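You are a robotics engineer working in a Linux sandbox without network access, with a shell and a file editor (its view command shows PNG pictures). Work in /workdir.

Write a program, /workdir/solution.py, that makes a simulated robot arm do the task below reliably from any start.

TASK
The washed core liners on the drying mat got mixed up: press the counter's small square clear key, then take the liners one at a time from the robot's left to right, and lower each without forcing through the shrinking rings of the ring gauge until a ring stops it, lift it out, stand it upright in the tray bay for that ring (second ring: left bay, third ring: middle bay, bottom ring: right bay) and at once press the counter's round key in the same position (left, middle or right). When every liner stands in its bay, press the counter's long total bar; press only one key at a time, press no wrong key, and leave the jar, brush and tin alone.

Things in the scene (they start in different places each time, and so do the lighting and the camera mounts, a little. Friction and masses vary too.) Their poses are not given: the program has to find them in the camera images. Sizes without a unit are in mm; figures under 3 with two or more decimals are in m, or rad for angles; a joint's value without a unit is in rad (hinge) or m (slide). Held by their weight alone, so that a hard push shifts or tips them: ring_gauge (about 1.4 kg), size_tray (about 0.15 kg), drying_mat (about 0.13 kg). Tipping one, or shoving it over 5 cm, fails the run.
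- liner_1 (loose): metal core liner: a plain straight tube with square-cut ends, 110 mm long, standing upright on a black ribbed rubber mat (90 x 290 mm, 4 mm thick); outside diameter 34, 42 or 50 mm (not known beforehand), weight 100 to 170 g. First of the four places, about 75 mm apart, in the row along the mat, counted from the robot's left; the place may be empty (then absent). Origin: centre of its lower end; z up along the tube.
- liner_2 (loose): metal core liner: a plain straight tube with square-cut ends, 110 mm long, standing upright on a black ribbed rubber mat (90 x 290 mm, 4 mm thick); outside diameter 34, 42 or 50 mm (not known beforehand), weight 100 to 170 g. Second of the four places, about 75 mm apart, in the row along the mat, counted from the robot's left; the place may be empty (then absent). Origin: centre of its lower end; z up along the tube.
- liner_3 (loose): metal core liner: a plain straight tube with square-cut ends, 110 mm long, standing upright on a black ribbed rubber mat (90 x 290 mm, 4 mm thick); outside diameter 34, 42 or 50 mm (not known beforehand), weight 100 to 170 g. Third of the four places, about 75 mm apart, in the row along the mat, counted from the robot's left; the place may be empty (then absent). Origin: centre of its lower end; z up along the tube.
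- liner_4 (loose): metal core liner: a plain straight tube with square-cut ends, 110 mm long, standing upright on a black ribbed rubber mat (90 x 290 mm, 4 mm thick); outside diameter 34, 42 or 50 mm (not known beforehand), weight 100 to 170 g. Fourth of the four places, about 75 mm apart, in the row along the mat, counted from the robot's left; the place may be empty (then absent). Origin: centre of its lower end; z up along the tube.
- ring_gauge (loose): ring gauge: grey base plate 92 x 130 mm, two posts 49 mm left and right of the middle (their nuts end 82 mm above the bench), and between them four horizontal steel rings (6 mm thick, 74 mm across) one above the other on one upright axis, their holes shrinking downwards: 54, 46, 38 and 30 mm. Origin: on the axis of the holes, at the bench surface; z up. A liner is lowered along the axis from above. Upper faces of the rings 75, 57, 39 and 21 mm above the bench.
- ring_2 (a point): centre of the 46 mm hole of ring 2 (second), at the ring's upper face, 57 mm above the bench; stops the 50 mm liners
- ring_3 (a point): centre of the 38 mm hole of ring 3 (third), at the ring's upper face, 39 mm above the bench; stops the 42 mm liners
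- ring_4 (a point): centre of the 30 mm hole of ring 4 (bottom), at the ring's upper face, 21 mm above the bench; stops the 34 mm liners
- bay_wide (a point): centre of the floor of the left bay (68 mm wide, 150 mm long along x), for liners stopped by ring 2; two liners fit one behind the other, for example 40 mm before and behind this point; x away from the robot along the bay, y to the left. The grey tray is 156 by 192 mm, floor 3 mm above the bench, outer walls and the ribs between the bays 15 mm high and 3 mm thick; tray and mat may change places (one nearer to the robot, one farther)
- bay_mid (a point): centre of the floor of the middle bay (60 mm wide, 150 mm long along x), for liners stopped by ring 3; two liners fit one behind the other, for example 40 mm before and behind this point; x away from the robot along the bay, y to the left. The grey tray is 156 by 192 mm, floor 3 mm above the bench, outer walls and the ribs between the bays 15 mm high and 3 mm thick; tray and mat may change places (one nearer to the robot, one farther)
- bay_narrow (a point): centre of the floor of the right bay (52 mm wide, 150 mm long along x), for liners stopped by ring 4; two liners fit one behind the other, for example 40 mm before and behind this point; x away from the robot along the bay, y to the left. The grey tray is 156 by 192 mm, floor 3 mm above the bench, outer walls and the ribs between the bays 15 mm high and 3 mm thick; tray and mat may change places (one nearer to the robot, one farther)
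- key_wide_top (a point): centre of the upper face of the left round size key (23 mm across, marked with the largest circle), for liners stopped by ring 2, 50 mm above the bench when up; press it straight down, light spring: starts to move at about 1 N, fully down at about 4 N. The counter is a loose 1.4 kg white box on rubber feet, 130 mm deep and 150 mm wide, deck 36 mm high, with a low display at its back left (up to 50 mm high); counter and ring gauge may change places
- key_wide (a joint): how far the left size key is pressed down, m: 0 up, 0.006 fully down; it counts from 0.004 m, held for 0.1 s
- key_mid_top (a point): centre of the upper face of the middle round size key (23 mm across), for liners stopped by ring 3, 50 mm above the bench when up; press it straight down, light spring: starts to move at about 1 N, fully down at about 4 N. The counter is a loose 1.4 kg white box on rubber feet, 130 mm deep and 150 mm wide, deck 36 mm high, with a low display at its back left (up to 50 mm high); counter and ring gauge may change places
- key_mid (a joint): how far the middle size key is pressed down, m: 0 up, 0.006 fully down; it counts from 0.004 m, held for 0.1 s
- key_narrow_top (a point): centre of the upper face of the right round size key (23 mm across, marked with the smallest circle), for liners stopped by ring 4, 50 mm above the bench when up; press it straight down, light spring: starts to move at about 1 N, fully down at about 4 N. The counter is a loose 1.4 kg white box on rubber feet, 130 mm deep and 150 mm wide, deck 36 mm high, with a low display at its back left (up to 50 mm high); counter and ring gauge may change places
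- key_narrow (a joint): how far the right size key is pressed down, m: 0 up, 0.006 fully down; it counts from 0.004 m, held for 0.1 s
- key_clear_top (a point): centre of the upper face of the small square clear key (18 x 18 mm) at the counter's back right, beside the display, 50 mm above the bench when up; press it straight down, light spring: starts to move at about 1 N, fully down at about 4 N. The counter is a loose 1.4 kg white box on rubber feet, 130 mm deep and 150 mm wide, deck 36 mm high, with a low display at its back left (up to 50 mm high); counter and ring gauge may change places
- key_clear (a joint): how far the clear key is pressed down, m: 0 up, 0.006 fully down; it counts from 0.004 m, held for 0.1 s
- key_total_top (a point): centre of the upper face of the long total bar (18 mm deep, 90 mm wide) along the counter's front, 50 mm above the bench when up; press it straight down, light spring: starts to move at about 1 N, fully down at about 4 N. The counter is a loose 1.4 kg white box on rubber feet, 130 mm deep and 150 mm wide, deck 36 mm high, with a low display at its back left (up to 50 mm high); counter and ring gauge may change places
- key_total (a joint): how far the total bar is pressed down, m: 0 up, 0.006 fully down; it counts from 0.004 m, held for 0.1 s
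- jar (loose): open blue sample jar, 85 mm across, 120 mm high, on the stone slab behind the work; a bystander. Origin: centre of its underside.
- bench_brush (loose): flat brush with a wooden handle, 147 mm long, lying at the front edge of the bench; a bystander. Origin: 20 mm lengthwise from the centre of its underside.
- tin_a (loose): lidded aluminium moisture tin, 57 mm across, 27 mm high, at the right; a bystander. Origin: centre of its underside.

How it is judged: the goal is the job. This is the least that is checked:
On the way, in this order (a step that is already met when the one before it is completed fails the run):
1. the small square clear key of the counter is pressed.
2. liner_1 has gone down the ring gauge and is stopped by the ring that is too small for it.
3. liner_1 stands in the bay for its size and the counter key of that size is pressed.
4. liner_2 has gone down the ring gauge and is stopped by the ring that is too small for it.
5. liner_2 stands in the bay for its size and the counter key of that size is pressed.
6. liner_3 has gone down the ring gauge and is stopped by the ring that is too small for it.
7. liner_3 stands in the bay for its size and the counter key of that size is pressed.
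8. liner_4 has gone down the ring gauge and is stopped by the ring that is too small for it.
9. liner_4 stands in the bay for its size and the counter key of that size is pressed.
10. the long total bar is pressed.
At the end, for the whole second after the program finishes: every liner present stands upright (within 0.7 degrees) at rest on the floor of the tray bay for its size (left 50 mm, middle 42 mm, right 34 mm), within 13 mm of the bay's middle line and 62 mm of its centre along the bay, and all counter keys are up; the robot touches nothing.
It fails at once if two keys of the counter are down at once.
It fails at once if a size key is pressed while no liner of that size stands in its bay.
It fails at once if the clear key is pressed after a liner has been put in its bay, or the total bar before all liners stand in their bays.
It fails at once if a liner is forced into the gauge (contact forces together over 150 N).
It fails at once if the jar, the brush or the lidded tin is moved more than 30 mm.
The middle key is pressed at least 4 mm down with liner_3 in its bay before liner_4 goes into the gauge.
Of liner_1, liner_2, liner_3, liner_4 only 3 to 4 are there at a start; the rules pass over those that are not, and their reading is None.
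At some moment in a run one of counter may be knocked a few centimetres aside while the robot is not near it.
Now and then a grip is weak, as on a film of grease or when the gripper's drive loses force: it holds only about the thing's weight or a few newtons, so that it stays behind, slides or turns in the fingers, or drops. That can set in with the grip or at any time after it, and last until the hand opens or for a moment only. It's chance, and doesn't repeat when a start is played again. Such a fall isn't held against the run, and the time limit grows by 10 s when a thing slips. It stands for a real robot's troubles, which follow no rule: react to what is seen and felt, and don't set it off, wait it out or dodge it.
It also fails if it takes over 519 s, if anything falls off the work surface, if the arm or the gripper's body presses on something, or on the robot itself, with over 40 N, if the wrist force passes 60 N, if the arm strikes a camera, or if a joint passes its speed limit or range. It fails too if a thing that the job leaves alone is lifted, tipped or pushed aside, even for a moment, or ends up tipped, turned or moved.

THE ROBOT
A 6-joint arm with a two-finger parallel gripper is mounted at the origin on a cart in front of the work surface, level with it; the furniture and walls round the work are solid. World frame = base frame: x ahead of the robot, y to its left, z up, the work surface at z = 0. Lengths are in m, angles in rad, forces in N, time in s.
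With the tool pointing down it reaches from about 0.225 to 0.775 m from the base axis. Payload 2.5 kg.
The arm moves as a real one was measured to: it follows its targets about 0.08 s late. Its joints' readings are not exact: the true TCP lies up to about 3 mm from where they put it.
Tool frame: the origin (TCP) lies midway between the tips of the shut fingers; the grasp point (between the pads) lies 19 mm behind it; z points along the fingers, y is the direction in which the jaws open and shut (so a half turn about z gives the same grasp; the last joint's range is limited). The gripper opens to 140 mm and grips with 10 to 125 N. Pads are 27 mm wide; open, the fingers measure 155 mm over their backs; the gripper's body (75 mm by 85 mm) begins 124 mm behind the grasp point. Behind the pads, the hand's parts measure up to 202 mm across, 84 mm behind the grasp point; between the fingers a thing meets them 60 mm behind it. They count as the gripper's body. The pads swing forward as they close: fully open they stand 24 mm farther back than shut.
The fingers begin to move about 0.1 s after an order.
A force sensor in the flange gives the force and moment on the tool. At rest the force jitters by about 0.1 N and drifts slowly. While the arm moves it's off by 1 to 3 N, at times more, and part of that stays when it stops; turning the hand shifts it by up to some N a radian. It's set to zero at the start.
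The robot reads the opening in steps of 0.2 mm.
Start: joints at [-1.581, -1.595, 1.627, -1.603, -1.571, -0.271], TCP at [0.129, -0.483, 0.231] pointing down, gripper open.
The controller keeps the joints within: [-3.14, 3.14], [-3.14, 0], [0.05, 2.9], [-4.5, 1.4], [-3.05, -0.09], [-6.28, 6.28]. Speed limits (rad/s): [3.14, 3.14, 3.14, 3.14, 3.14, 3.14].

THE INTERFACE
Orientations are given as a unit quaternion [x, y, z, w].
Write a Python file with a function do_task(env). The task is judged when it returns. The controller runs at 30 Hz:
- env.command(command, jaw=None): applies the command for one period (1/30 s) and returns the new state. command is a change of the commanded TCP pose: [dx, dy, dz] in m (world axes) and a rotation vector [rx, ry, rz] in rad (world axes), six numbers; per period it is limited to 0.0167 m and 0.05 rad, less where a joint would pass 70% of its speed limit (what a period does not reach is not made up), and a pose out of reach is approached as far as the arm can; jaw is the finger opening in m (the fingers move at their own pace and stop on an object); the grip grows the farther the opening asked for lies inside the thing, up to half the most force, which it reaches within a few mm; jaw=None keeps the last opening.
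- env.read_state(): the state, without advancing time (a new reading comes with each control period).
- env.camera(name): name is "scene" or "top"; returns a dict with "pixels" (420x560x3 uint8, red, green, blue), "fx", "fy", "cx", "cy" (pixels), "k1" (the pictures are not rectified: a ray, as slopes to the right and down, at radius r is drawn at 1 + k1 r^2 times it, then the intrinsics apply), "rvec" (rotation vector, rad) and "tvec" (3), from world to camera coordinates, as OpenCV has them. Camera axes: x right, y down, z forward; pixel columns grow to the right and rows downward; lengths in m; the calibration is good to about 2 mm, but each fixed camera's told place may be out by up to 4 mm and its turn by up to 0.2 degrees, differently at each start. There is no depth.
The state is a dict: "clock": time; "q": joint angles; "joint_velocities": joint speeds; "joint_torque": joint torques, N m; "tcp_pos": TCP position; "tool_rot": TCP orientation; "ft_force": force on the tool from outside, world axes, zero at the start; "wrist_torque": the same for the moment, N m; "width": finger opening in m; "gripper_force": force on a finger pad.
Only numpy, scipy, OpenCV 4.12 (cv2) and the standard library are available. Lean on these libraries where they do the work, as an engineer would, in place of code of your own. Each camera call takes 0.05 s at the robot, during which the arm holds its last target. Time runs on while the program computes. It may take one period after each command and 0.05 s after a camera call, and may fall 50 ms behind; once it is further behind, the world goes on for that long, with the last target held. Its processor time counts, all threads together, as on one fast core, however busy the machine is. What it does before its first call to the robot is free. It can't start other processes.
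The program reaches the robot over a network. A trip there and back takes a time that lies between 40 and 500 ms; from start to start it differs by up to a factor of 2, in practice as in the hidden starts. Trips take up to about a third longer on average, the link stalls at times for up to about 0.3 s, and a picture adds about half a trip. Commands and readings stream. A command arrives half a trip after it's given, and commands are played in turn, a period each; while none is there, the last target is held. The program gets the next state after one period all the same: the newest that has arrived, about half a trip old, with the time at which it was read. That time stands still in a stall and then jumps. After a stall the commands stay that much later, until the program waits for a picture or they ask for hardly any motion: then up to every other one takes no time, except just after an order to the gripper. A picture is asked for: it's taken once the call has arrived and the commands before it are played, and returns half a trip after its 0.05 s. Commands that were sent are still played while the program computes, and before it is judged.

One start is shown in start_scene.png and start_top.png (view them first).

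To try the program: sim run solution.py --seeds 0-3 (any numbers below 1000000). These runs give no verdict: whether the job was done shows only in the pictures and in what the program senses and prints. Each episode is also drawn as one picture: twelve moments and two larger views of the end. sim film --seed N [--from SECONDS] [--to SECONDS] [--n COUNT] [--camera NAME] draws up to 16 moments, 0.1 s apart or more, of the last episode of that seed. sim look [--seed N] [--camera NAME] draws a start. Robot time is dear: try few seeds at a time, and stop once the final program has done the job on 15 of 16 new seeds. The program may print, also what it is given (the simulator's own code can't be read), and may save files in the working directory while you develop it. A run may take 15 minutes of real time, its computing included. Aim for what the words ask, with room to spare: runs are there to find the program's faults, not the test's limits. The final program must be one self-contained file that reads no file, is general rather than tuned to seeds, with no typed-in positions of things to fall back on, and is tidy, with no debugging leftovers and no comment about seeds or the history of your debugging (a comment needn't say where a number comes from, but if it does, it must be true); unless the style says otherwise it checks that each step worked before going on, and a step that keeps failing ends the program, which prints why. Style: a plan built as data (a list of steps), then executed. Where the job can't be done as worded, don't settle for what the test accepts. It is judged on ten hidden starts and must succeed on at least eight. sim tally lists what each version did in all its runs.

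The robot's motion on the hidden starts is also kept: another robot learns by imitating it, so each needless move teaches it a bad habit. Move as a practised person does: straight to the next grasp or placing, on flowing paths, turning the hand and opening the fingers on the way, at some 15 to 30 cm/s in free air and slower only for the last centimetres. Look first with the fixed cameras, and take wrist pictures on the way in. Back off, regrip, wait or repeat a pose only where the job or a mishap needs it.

View /workdir/start_scene.png

View /workdir/start_top.png

```bash
cd /workdir; ls -la; sim --help; sim run --help; sim look --help; sim film --help; nproc; python3 -c "import cv2,scipy,numpy;print(cv2.__version__,scipy.__version__,numpy.__version__)"; pip list 2>/dev/null
```

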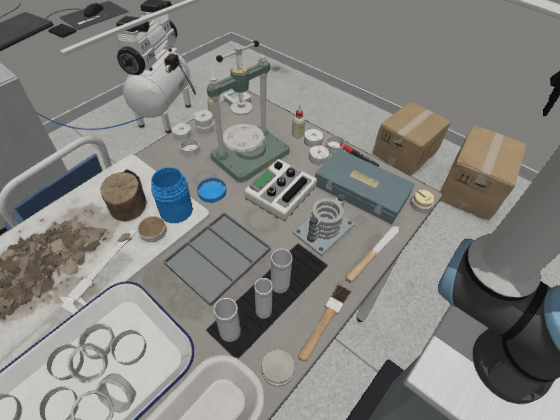

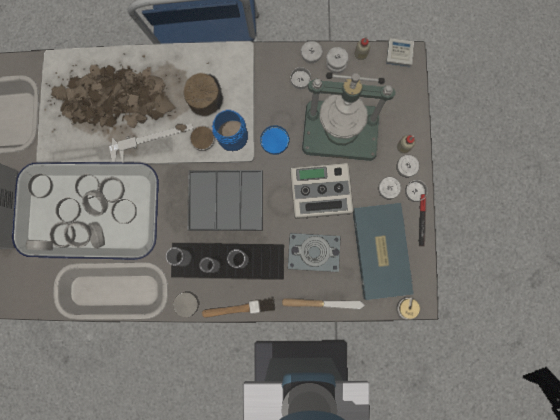

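```text
total 668
drwxr-xr-x  3 agent agent   4096 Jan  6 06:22 .
drwxr-xr-x 23 root  root    4096 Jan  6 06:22 ..
drwxr-xr-x  2 agent agent   4096 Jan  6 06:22 pics
-rw-r--r--  1 agent agent 329195 Jan  1  1970 start_scene.png
-rw-r--r--  1 agent agent 336488 Jan  1  1970 start_top.png
usage: sim [-h] {run,look,film,tally} ...

positional arguments:
  {run,look,film,tally}

options:
  -h, --help            show this help message and exit
usage: sim run [-h] [--seeds SEEDS] [--film] program

positional arguments:
  program

options:
  -h, --help     show this help message and exit
  --seeds SEEDS
  --film
usage: sim look [-h] [--seed SEED] [--camera CAMERA]

options:
  -h, --help       show this help message and exit
  --seed SEED
  --camera CAMERA
usage: sim film [-h] [--seed SEED] [--from START] [--to STOP] [--n N]
                [--camera CAMERA]

options:
  -h, --help       show this help message and exit
  --seed SEED
  --from START
  --to STOP
  --n N
  --camera CAMERA
4
4.12.0 1.16.1 2.3.5
```

```bash
cd /workdir; mkdir -p data; cat > grab.py <<'E'
import numpy as np, pickle, time, os
def do_task(env):
    s=env.read_state(); print(s)
    out={'s':s}
    for n in ('top','scene','top','scene'):
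        c=env.camera(n); out.setdefault(n,[]).append(c); print(n,{k:v for k,v in c.items() if k!='pixels'}, env.read_state()['clock'])
    k=len(os.listdir('data'))
    pickle.dump(out,open('data/g%d_%d.pkl'%(k,int(out['top'][0]['pixels'].sum())),'wb'))
E
sim run grab.py --seeds 0-3; ls data pics; sim look --seed 5; ls pics
```

```text
seed 0: ran (3.5 s)
  peaks (forces smoothed over 0.04 s; joint_speed as a share of its limit): {'wrist_N': 0.02, 'joint_speed': 0.0}
  printed:
    {'clock': 0.0, 'q': array([-1.581312, -1.5945  ,  1.627224, -1.6035  , -1.5708  , -0.271332]), 'joint_velocities': array([ 5.77960496e-04, -6.44646051e-04, -2.23991111e-03,  1.48602521e-05,
           -1.30891186e-03, -1.37015156e-04]), 'joint_torque': array([ 2.58629901e-02, -2.26636209e+01, -2.37048509e+01, -2.67464186e+00,
           -8.52766550e-03,  1.26125782e-02]), 'tcp_pos': array([ 0.12892592, -0.48309245,  0.23118706]), 'tool_rot': array([ 7.93054020e-01, -6.09151313e-01, -7.57415744e-06, -7.02138845e-06]), 'ft_force': array([0., 0., 0.]), 'wrist_torque': array([-4.10507518e-05, -5.77597192e-04,  3.49394548e-04]), 'gripper_force': 0.0, 'width': 0.13992}
    top {'fx': 540.3697324174276, 'fy': 540.3697324174276, 'cx': 282.5819442150206, 'cy': 210.32777416240697, 'k1': -0.14356202488957356, 'rvec': array([ 2.17533175, -2.16624634,  0.11074152]), 'tvec': array([0.05847661, 0.57465581, 1.32180095])} 0.3667
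    scene {'fx': 370.41136658725003, 'fy': 370.41136658725003, 'cx': 273.54736179607005, 'cy': 209.97279127750105, 'k1': -0.07544184690552858, 'rvec': array([ 0.84611431, -2.63246274,  0.93280656]), 'tvec': array([0.45641729, 0.26110556, 0.69083454])} 0.9
    top {'fx': 540.3697324174276, 'fy': 540.3697324174276, 'cx': 282.5819442150206, 'cy': 210.32777416240697, 'k1': -0.14356202488957356, 'rvec': array([ 2.17533175, -2.16624634,  0.11074152]), 'tvec': array([0.05847661, 0.57465581, 1.32180095])} 1.4833
    scene {'fx': 370.41136658725003, 'fy': 370.41136658725003, 'cx': 273.54736179607005, 'cy': 209.97279127750105, 'k1': -0.07544184690552858, 'rvec': array([ 0.84611431, -2.63246274,  0.93280656]), 'tvec': array([0.45641729, 0.26110556, 0.69083454])} 2.0417
seed 1: ran (4.77 s)
  peaks (forces smoothed over 0.04 s; joint_speed as a share of its limit): {'wrist_N': 0.02, 'joint_speed': 0.0}
  printed:
    {'clock': 0.0, 'q': array([-1.5813  , -1.594488,  1.6272  , -1.603512, -1.5708  , -0.271296]), 'joint_velocities': array([-0.00064181,  0.00021521, -0.00197976,  0.00067556,  0.00208533,
            0.00140206]), 'joint_torque': array([  0.03271344, -22.70504552, -23.68921577,  -2.66995048,
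             0.0263807 ,   0.0293943 ]), 'tcp_pos': array([ 0.12893157, -0.48310441,  0.23119428]), 'tool_rot': array([ 7.93046710e-01, -6.09160829e-01, -3.64756238e-07,  2.57160859e-06]), 'ft_force': array([0., 0., 0.]), 'wrist_torque': array([0.00669468, 0.00446286, 0.00252263]), 'gripper_force': 0.0, 'width': 0.13992}
    top {'fx': 540.3697324174276, 'fy': 540.3697324174276, 'cx': 282.5819442150206, 'cy': 210.32777416240697, 'k1': -0.14356202488957356, 'rvec': array([ 2.16536969, -2.20712838,  0.09039645]), 'tvec': array([0.05119404, 0.54260528, 1.33285284])} 0.5667
    scene {'fx': 370.41136658725003, 'fy': 370.41136658725003, 'cx': 273.54736179607005, 'cy': 209.97279127750105, 'k1': -0.07544184690552858, 'rvec': array([ 0.93891161, -2.59236015,  0.92483633]), 'tvec': array([0.48543992, 0.28871301, 0.6816622 ])} 1.4
    top {'fx': 540.3697324174276, 'fy': 540.3697324174276, 'cx': 282.5819442150206, 'cy': 210.32777416240697, 'k1': -0.14356202488957356, 'rvec': array([ 2.16536969, -2.20712838,  0.09039645]), 'tvec': array([0.05119404, 0.54260528, 1.33285284])} 2.3167
    scene {'fx': 370.41136658725003, 'fy': 370.41136658725003, 'cx': 273.54736179607005, 'cy': 209.97279127750105, 'k1': -0.07544184690552858, 'rvec': array([ 0.93891161, -2.59236015,  0.92483633]), 'tvec': array([0.48543992, 0.28871301, 0.6816622 ])} 3.1583
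seed 2: ran (4.07 s)
  peaks (forces smoothed over 0.04 s; joint_speed as a share of its limit): {'wrist_N': 0.02, 'joint_speed': 0.0}
  printed:
    {'clock': 0.0, 'q': array([-1.581276, -1.594488,  1.627212, -1.6035  , -1.570812, -0.271284]), 'joint_velocities': array([-0.00086177, -0.00088608,  0.00064818,  0.00138539,  0.00123064,
           -0.00143401]), 'joint_torque': array([ 2.59764750e-02, -2.27328916e+01, -2.37060854e+01, -2.67527162e+00,
           -5.66122071e-03, -2.27790137e-02]), 'tcp_pos': array([ 0.12893913, -0.48309286,  0.23118718]), 'tool_rot': array([ 7.93050365e-01, -6.09156071e-01, -1.23707951e-05, -3.41619914e-06]), 'ft_force': array([0., 0., 0.]), 'wrist_torque': array([-0.00010277,  0.00097259,  0.00073342]), 'gripper_force': 0.0, 'width': 0.13992}
    top {'fx': 540.3697324174276, 'fy': 540.3697324174276, 'cx': 282.5819442150206, 'cy': 210.32777416240697, 'k1': -0.14356202488957356, 'rvec': array([ 2.13839413, -2.20193411,  0.10019789]), 'tvec': array([0.06446826, 0.55636545, 1.34886777])} 0.4583
    scene {'fx': 370.41136658725003, 'fy': 370.41136658725003, 'cx': 273.54736179607005, 'cy': 209.97279127750105, 'k1': -0.07544184690552858, 'rvec': array([ 0.91880486, -2.61067964,  0.92929988]), 'tvec': array([0.45053049, 0.28694352, 0.69283161])} 1.15
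    top {'fx': 540.3697324174276, 'fy': 540.3697324174276, 'cx': 282.5819442150206, 'cy': 210.32777416240697, 'k1': -0.14356202488957356, 'rvec': array([ 2.13839413, -2.20193411,  0.10019789]), 'tvec': array([0.06446826, 0.55636545, 1.34886777])} 1.8167
    scene {'fx': 370.41136658725003, 'fy': 370.41136658725003, 'cx': 273.54736179607005, 'cy': 209.97279127750105, 'k1': -0.07544184690552858, 'rvec': array([ 0.91880486, -2.61067964,  0.92929988]), 'tvec': array([0.45053049, 0.28694352, 0.69283161])} 2.5583
seed 3: ran (3.49 s)
  peaks (forces smoothed over 0.04 s; joint_speed as a share of its limit): {'wrist_N': 0.02, 'joint_speed': 0.0}
  printed:
    {'clock': 0.0, 'q': array([-1.581288, -1.5945  ,  1.6272  , -1.6035  , -1.570776, -0.271296]), 'joint_velocities': array([-0.00115226,  0.00078558, -0.00028047,  0.00173651, -0.00018661,
           -0.00101979]), 'joint_torque': array([-4.63469039e-04, -2.27796758e+01, -2.37132023e+01, -2.63983053e+00,
            9.24585501e-03, -4.55373895e-03]), 'tcp_pos': array([ 0.12894567, -0.483098  ,  0.23119886]), 'tool_rot': array([ 7.93050365e-01, -6.09156071e-01,  9.22803119e-06, -4.63801649e-06]), 'ft_force': array([0., 0., 0.]), 'wrist_torque': array([-0.00527035,  0.00082548,  0.00401772]), 'gripper_force': 0.0, 'width': 0.13992}
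    top {'fx': 540.3697324174276, 'fy': 540.3697324174276, 'cx': 282.5819442150206, 'cy': 210.32777416240697, 'k1': -0.14356202488957356, 'rvec': array([ 2.16300712, -2.19078154,  0.08590949]), 'tvec': array([0.05650535, 0.55486958, 1.3499846 ])} 0.3833
    scene {'fx': 370.41136658725003, 'fy': 370.41136658725003, 'cx': 273.54736179607005, 'cy': 209.97279127750105, 'k1': -0.07544184690552858, 'rvec': array([ 0.96080403, -2.60326286,  0.9260195 ]), 'tvec': array([0.46000317, 0.29656312, 0.69705641])} 0.9167
    top {'fx': 540.3697324174276, 'fy': 540.3697324174276, 'cx': 282.5819442150206, 'cy': 210.32777416240697, 'k1': -0.14356202488957356, 'rvec': array([ 2.16300712, -2.19078154,  0.08590949]), 'tvec': array([0.05650535, 0.55486958, 1.3499846 ])} 1.45
    scene {'fx': 370.41136658725003, 'fy': 370.41136658725003, 'cx': 273.54736179607005, 'cy': 209.97279127750105, 'k1': -0.07544184690552858, 'rvec': array([ 0.96080403, -2.60326286,  0.9260195 ]), 'tvec': array([0.46000317, 0.29656312, 0.69705641])} 2.0333
4 run
data:
g0_86881399.pkl
g1_84832798.pkl
g2_87780662.pkl
g3_84544962.pkl

pics:
picture: /workdir/pics/look_1.png
look_1.png
```

```bash
cd /workdir; cat > v.py <<'E'
import numpy as np,cv2,pickle,glob
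def proj(c,P):
    K=np.array([[c['fx'],0,c['cx']],[0,c['fy'],c['cy']],[0,0,1]])
    return cv2.projectPoints(np.asarray(P,float).reshape(-1,3),c['rvec'],c['tvec'],K,np.array([c['k1'],0,0,0]))[0].reshape(-1,2)
def load(i): return pickle.load(open(glob.glob('data/g%d_*'%i)[0],'rb'))
if __name__=='__main__':
  for n,(x0,x1,y0,y1) in dict(top=(140,380,130,330),scene=(150,390,140,360)).items():
    ims=[]
    for i in range(4):
        d=load(i); c=d[n][0]
        R=cv2.Rodrigues(c['rvec'])[0]; print(n,-R.T@c['tvec'], (d[n][0]['pixels'].astype(float)-d[n][1]['pixels']).std())
        ims.append(cv2.resize(c['pixels'][y0:y1,x0:x1,::-1],None,fx=4,fy=4,interpolation=cv2.INTER_CUBIC))
    cv2.imwrite(n+'.png',np.vstack([np.hstack(ims[:2]),np.hstack(ims[2:])]))
E
python3 v.py
```

View /workdir/top.png

View /workdir/scene.png

View /workdir/pics/look_1.png

```text
top [0.43927725 0.06292442 1.37254602] 1.5859949577422607
top [0.4415287  0.04436012 1.39162355] 1.6102624003038672
top [0.42604567 0.04491075 1.39628473] 1.611131955090956
top [0.44152703 0.05147886 1.36965026] 1.6194147312305394
scene [0.22116506 0.45213778 0.70739145] 0.7583803759341636
scene [0.22604321 0.46145079 0.72208578] 0.8293142565668139
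scene [0.217141   0.45022635 0.71796655] 0.7936562066534206
scene [0.23647093 0.46993842 0.71197602] 0.8006704534416926
```

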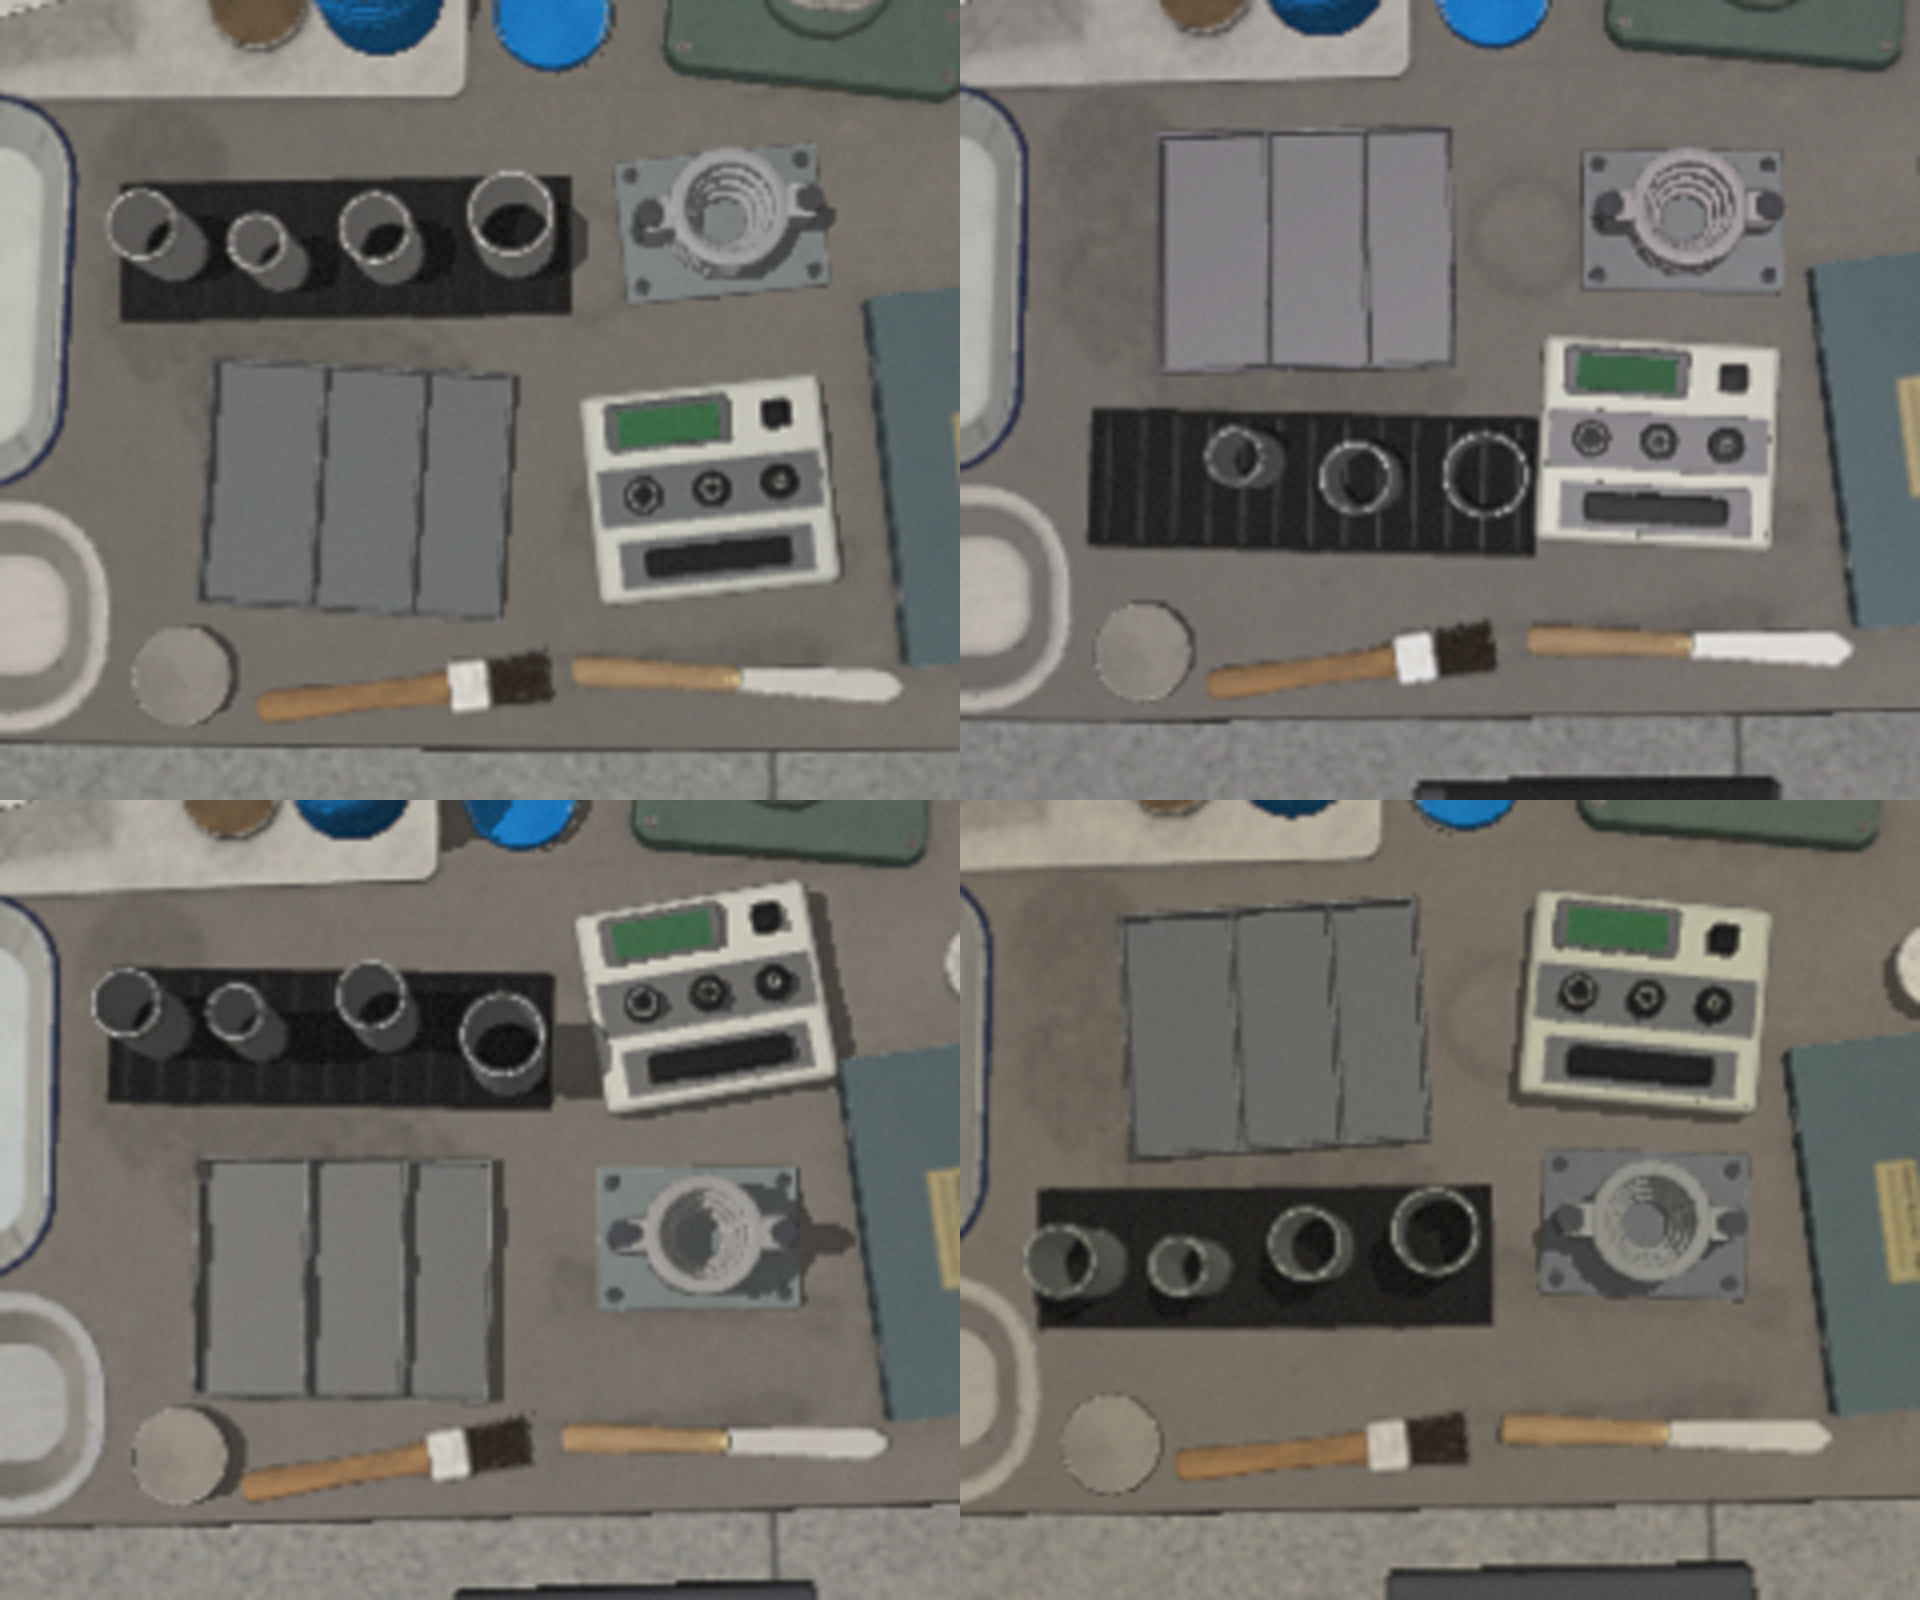

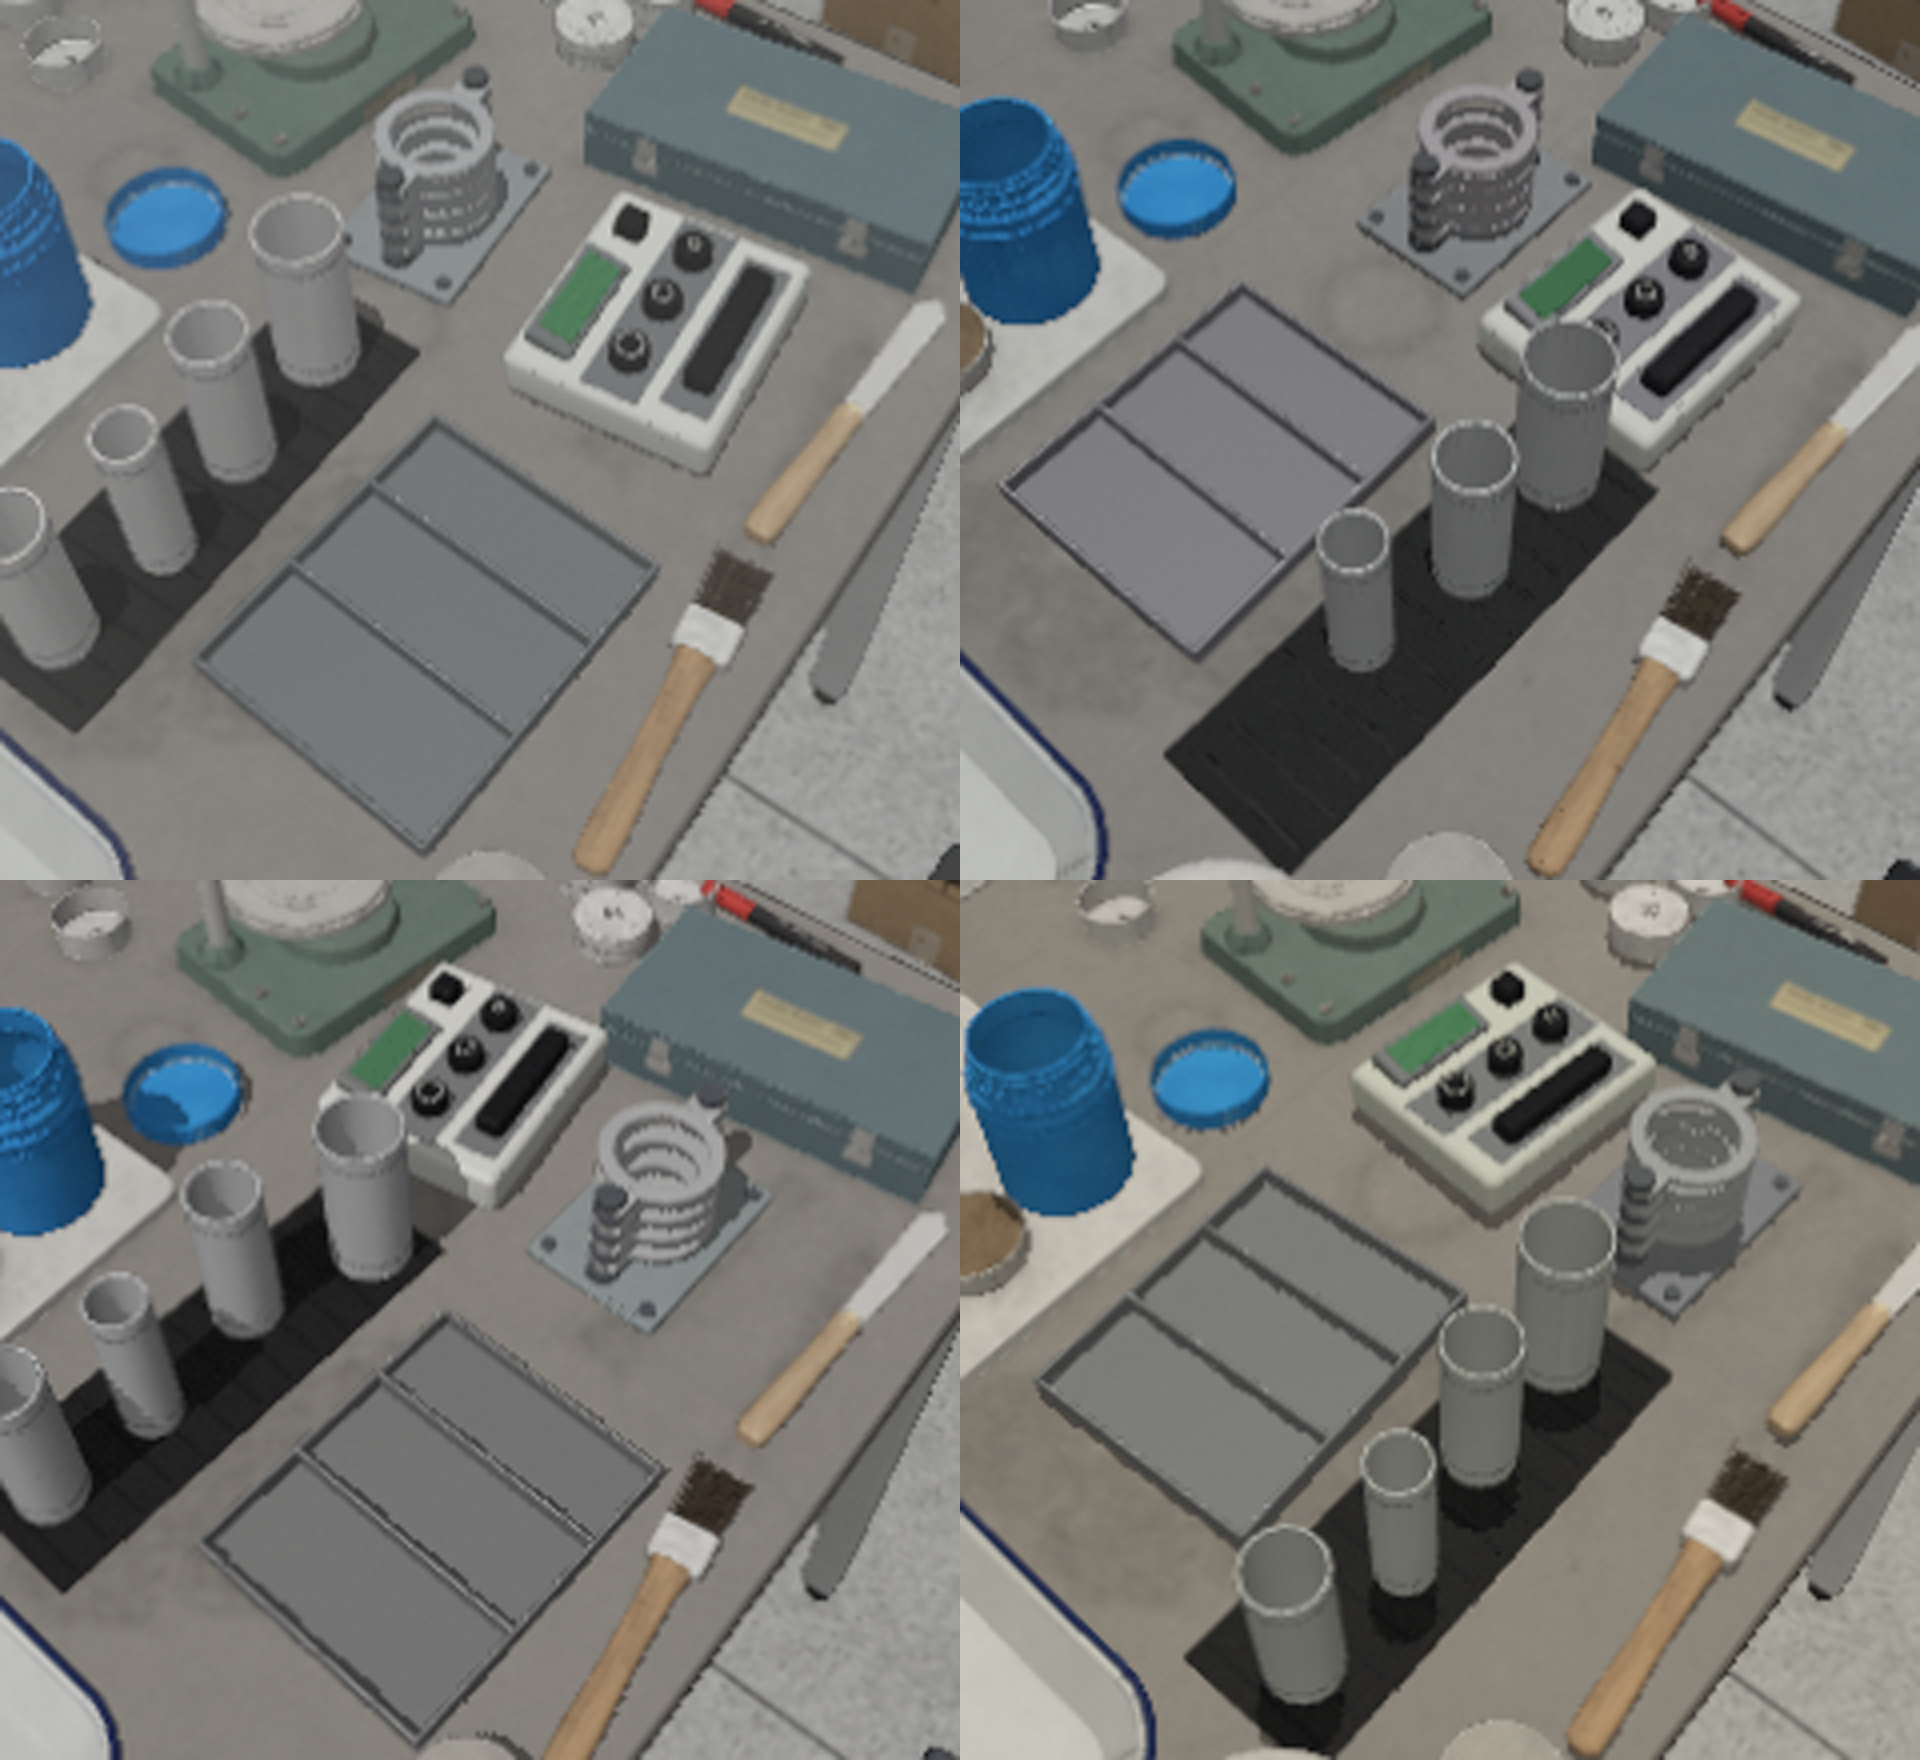

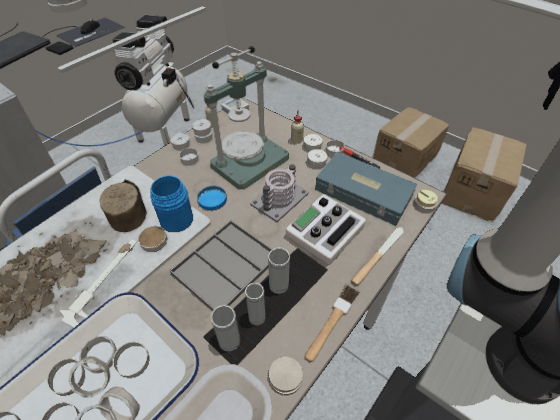

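```bash
cd /workdir; cat > grab.py <<'E'
import numpy as np, pickle, time, os
def do_task(env):
    out={}
    for n in ('top','scene'):
        out[n]=[env.camera(n)]
    k=len(os.listdir('data'))
    pickle.dump(out,open('data/g%d_%d.pkl'%(k,int(out['top'][0]['pixels'].sum())),'wb'))
E
sim run grab.py --seeds 4-15 | grep seed; ls data
cat > o.py <<'E'
from v import *
def ortho(c,z,x0=.25,x1=.72,y0=-.27,y1=.33,res=.001):
    X,Y=np.meshgrid(np.arange(x1,x0,-res),np.arange(y1,y0,-res),indexing='ij')
    uv=proj(c,np.stack([X,Y,0*X+z],-1)).reshape(*X.shape,2).astype(np.float32)
    return cv2.remap(c['pixels'],uv[...,0],uv[...,1],cv2.INTER_CUBIC)
if __name__=='__main__':
    ims=[ortho(load(i)['top'][0],.075)[...,::-1] for i in range(4,16)]
    cv2.imwrite('top.png',np.vstack([np.hstack(ims[i:i+3]) for i in (0,3,6,9)]))
    ims=[ortho(load(i)['scene'][0],.075)[...,::-1] for i in range(4,16)]
    cv2.imwrite('scene.png',np.vstack([np.hstack(ims[i:i+3]) for i in (0,3,6,9)]))
E
python3 o.py
```

View /workdir/top.png

View /workdir/scene.png

```text
seed 4: ran (2.33 s)
seed 5: ran (2.7 s)
seed 6: ran (2.45 s)
seed 7: ran (2.93 s)
seed 8: ran (2.98 s)
seed 9: ran (2.83 s)
seed 10: ran (2.43 s)
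seed 11: ran (2.58 s)
seed 12: ran (3.0 s)
seed 13: ran (2.83 s)
seed 14: ran (2.54 s)
seed 15: ran (2.75 s)
g0_86881399.pkl
g10_86363321.pkl
g11_85833919.pkl
g12_86707795.pkl
g13_85892268.pkl
g14_89401742.pkl
g15_87282942.pkl
g1_84832798.pkl
g2_87780662.pkl
g3_84544962.pkl
g4_84036598.pkl
g5_87633719.pkl
g6_76986613.pkl
g7_77599313.pkl
g8_89282955.pkl
g9_87270536.pkl
```

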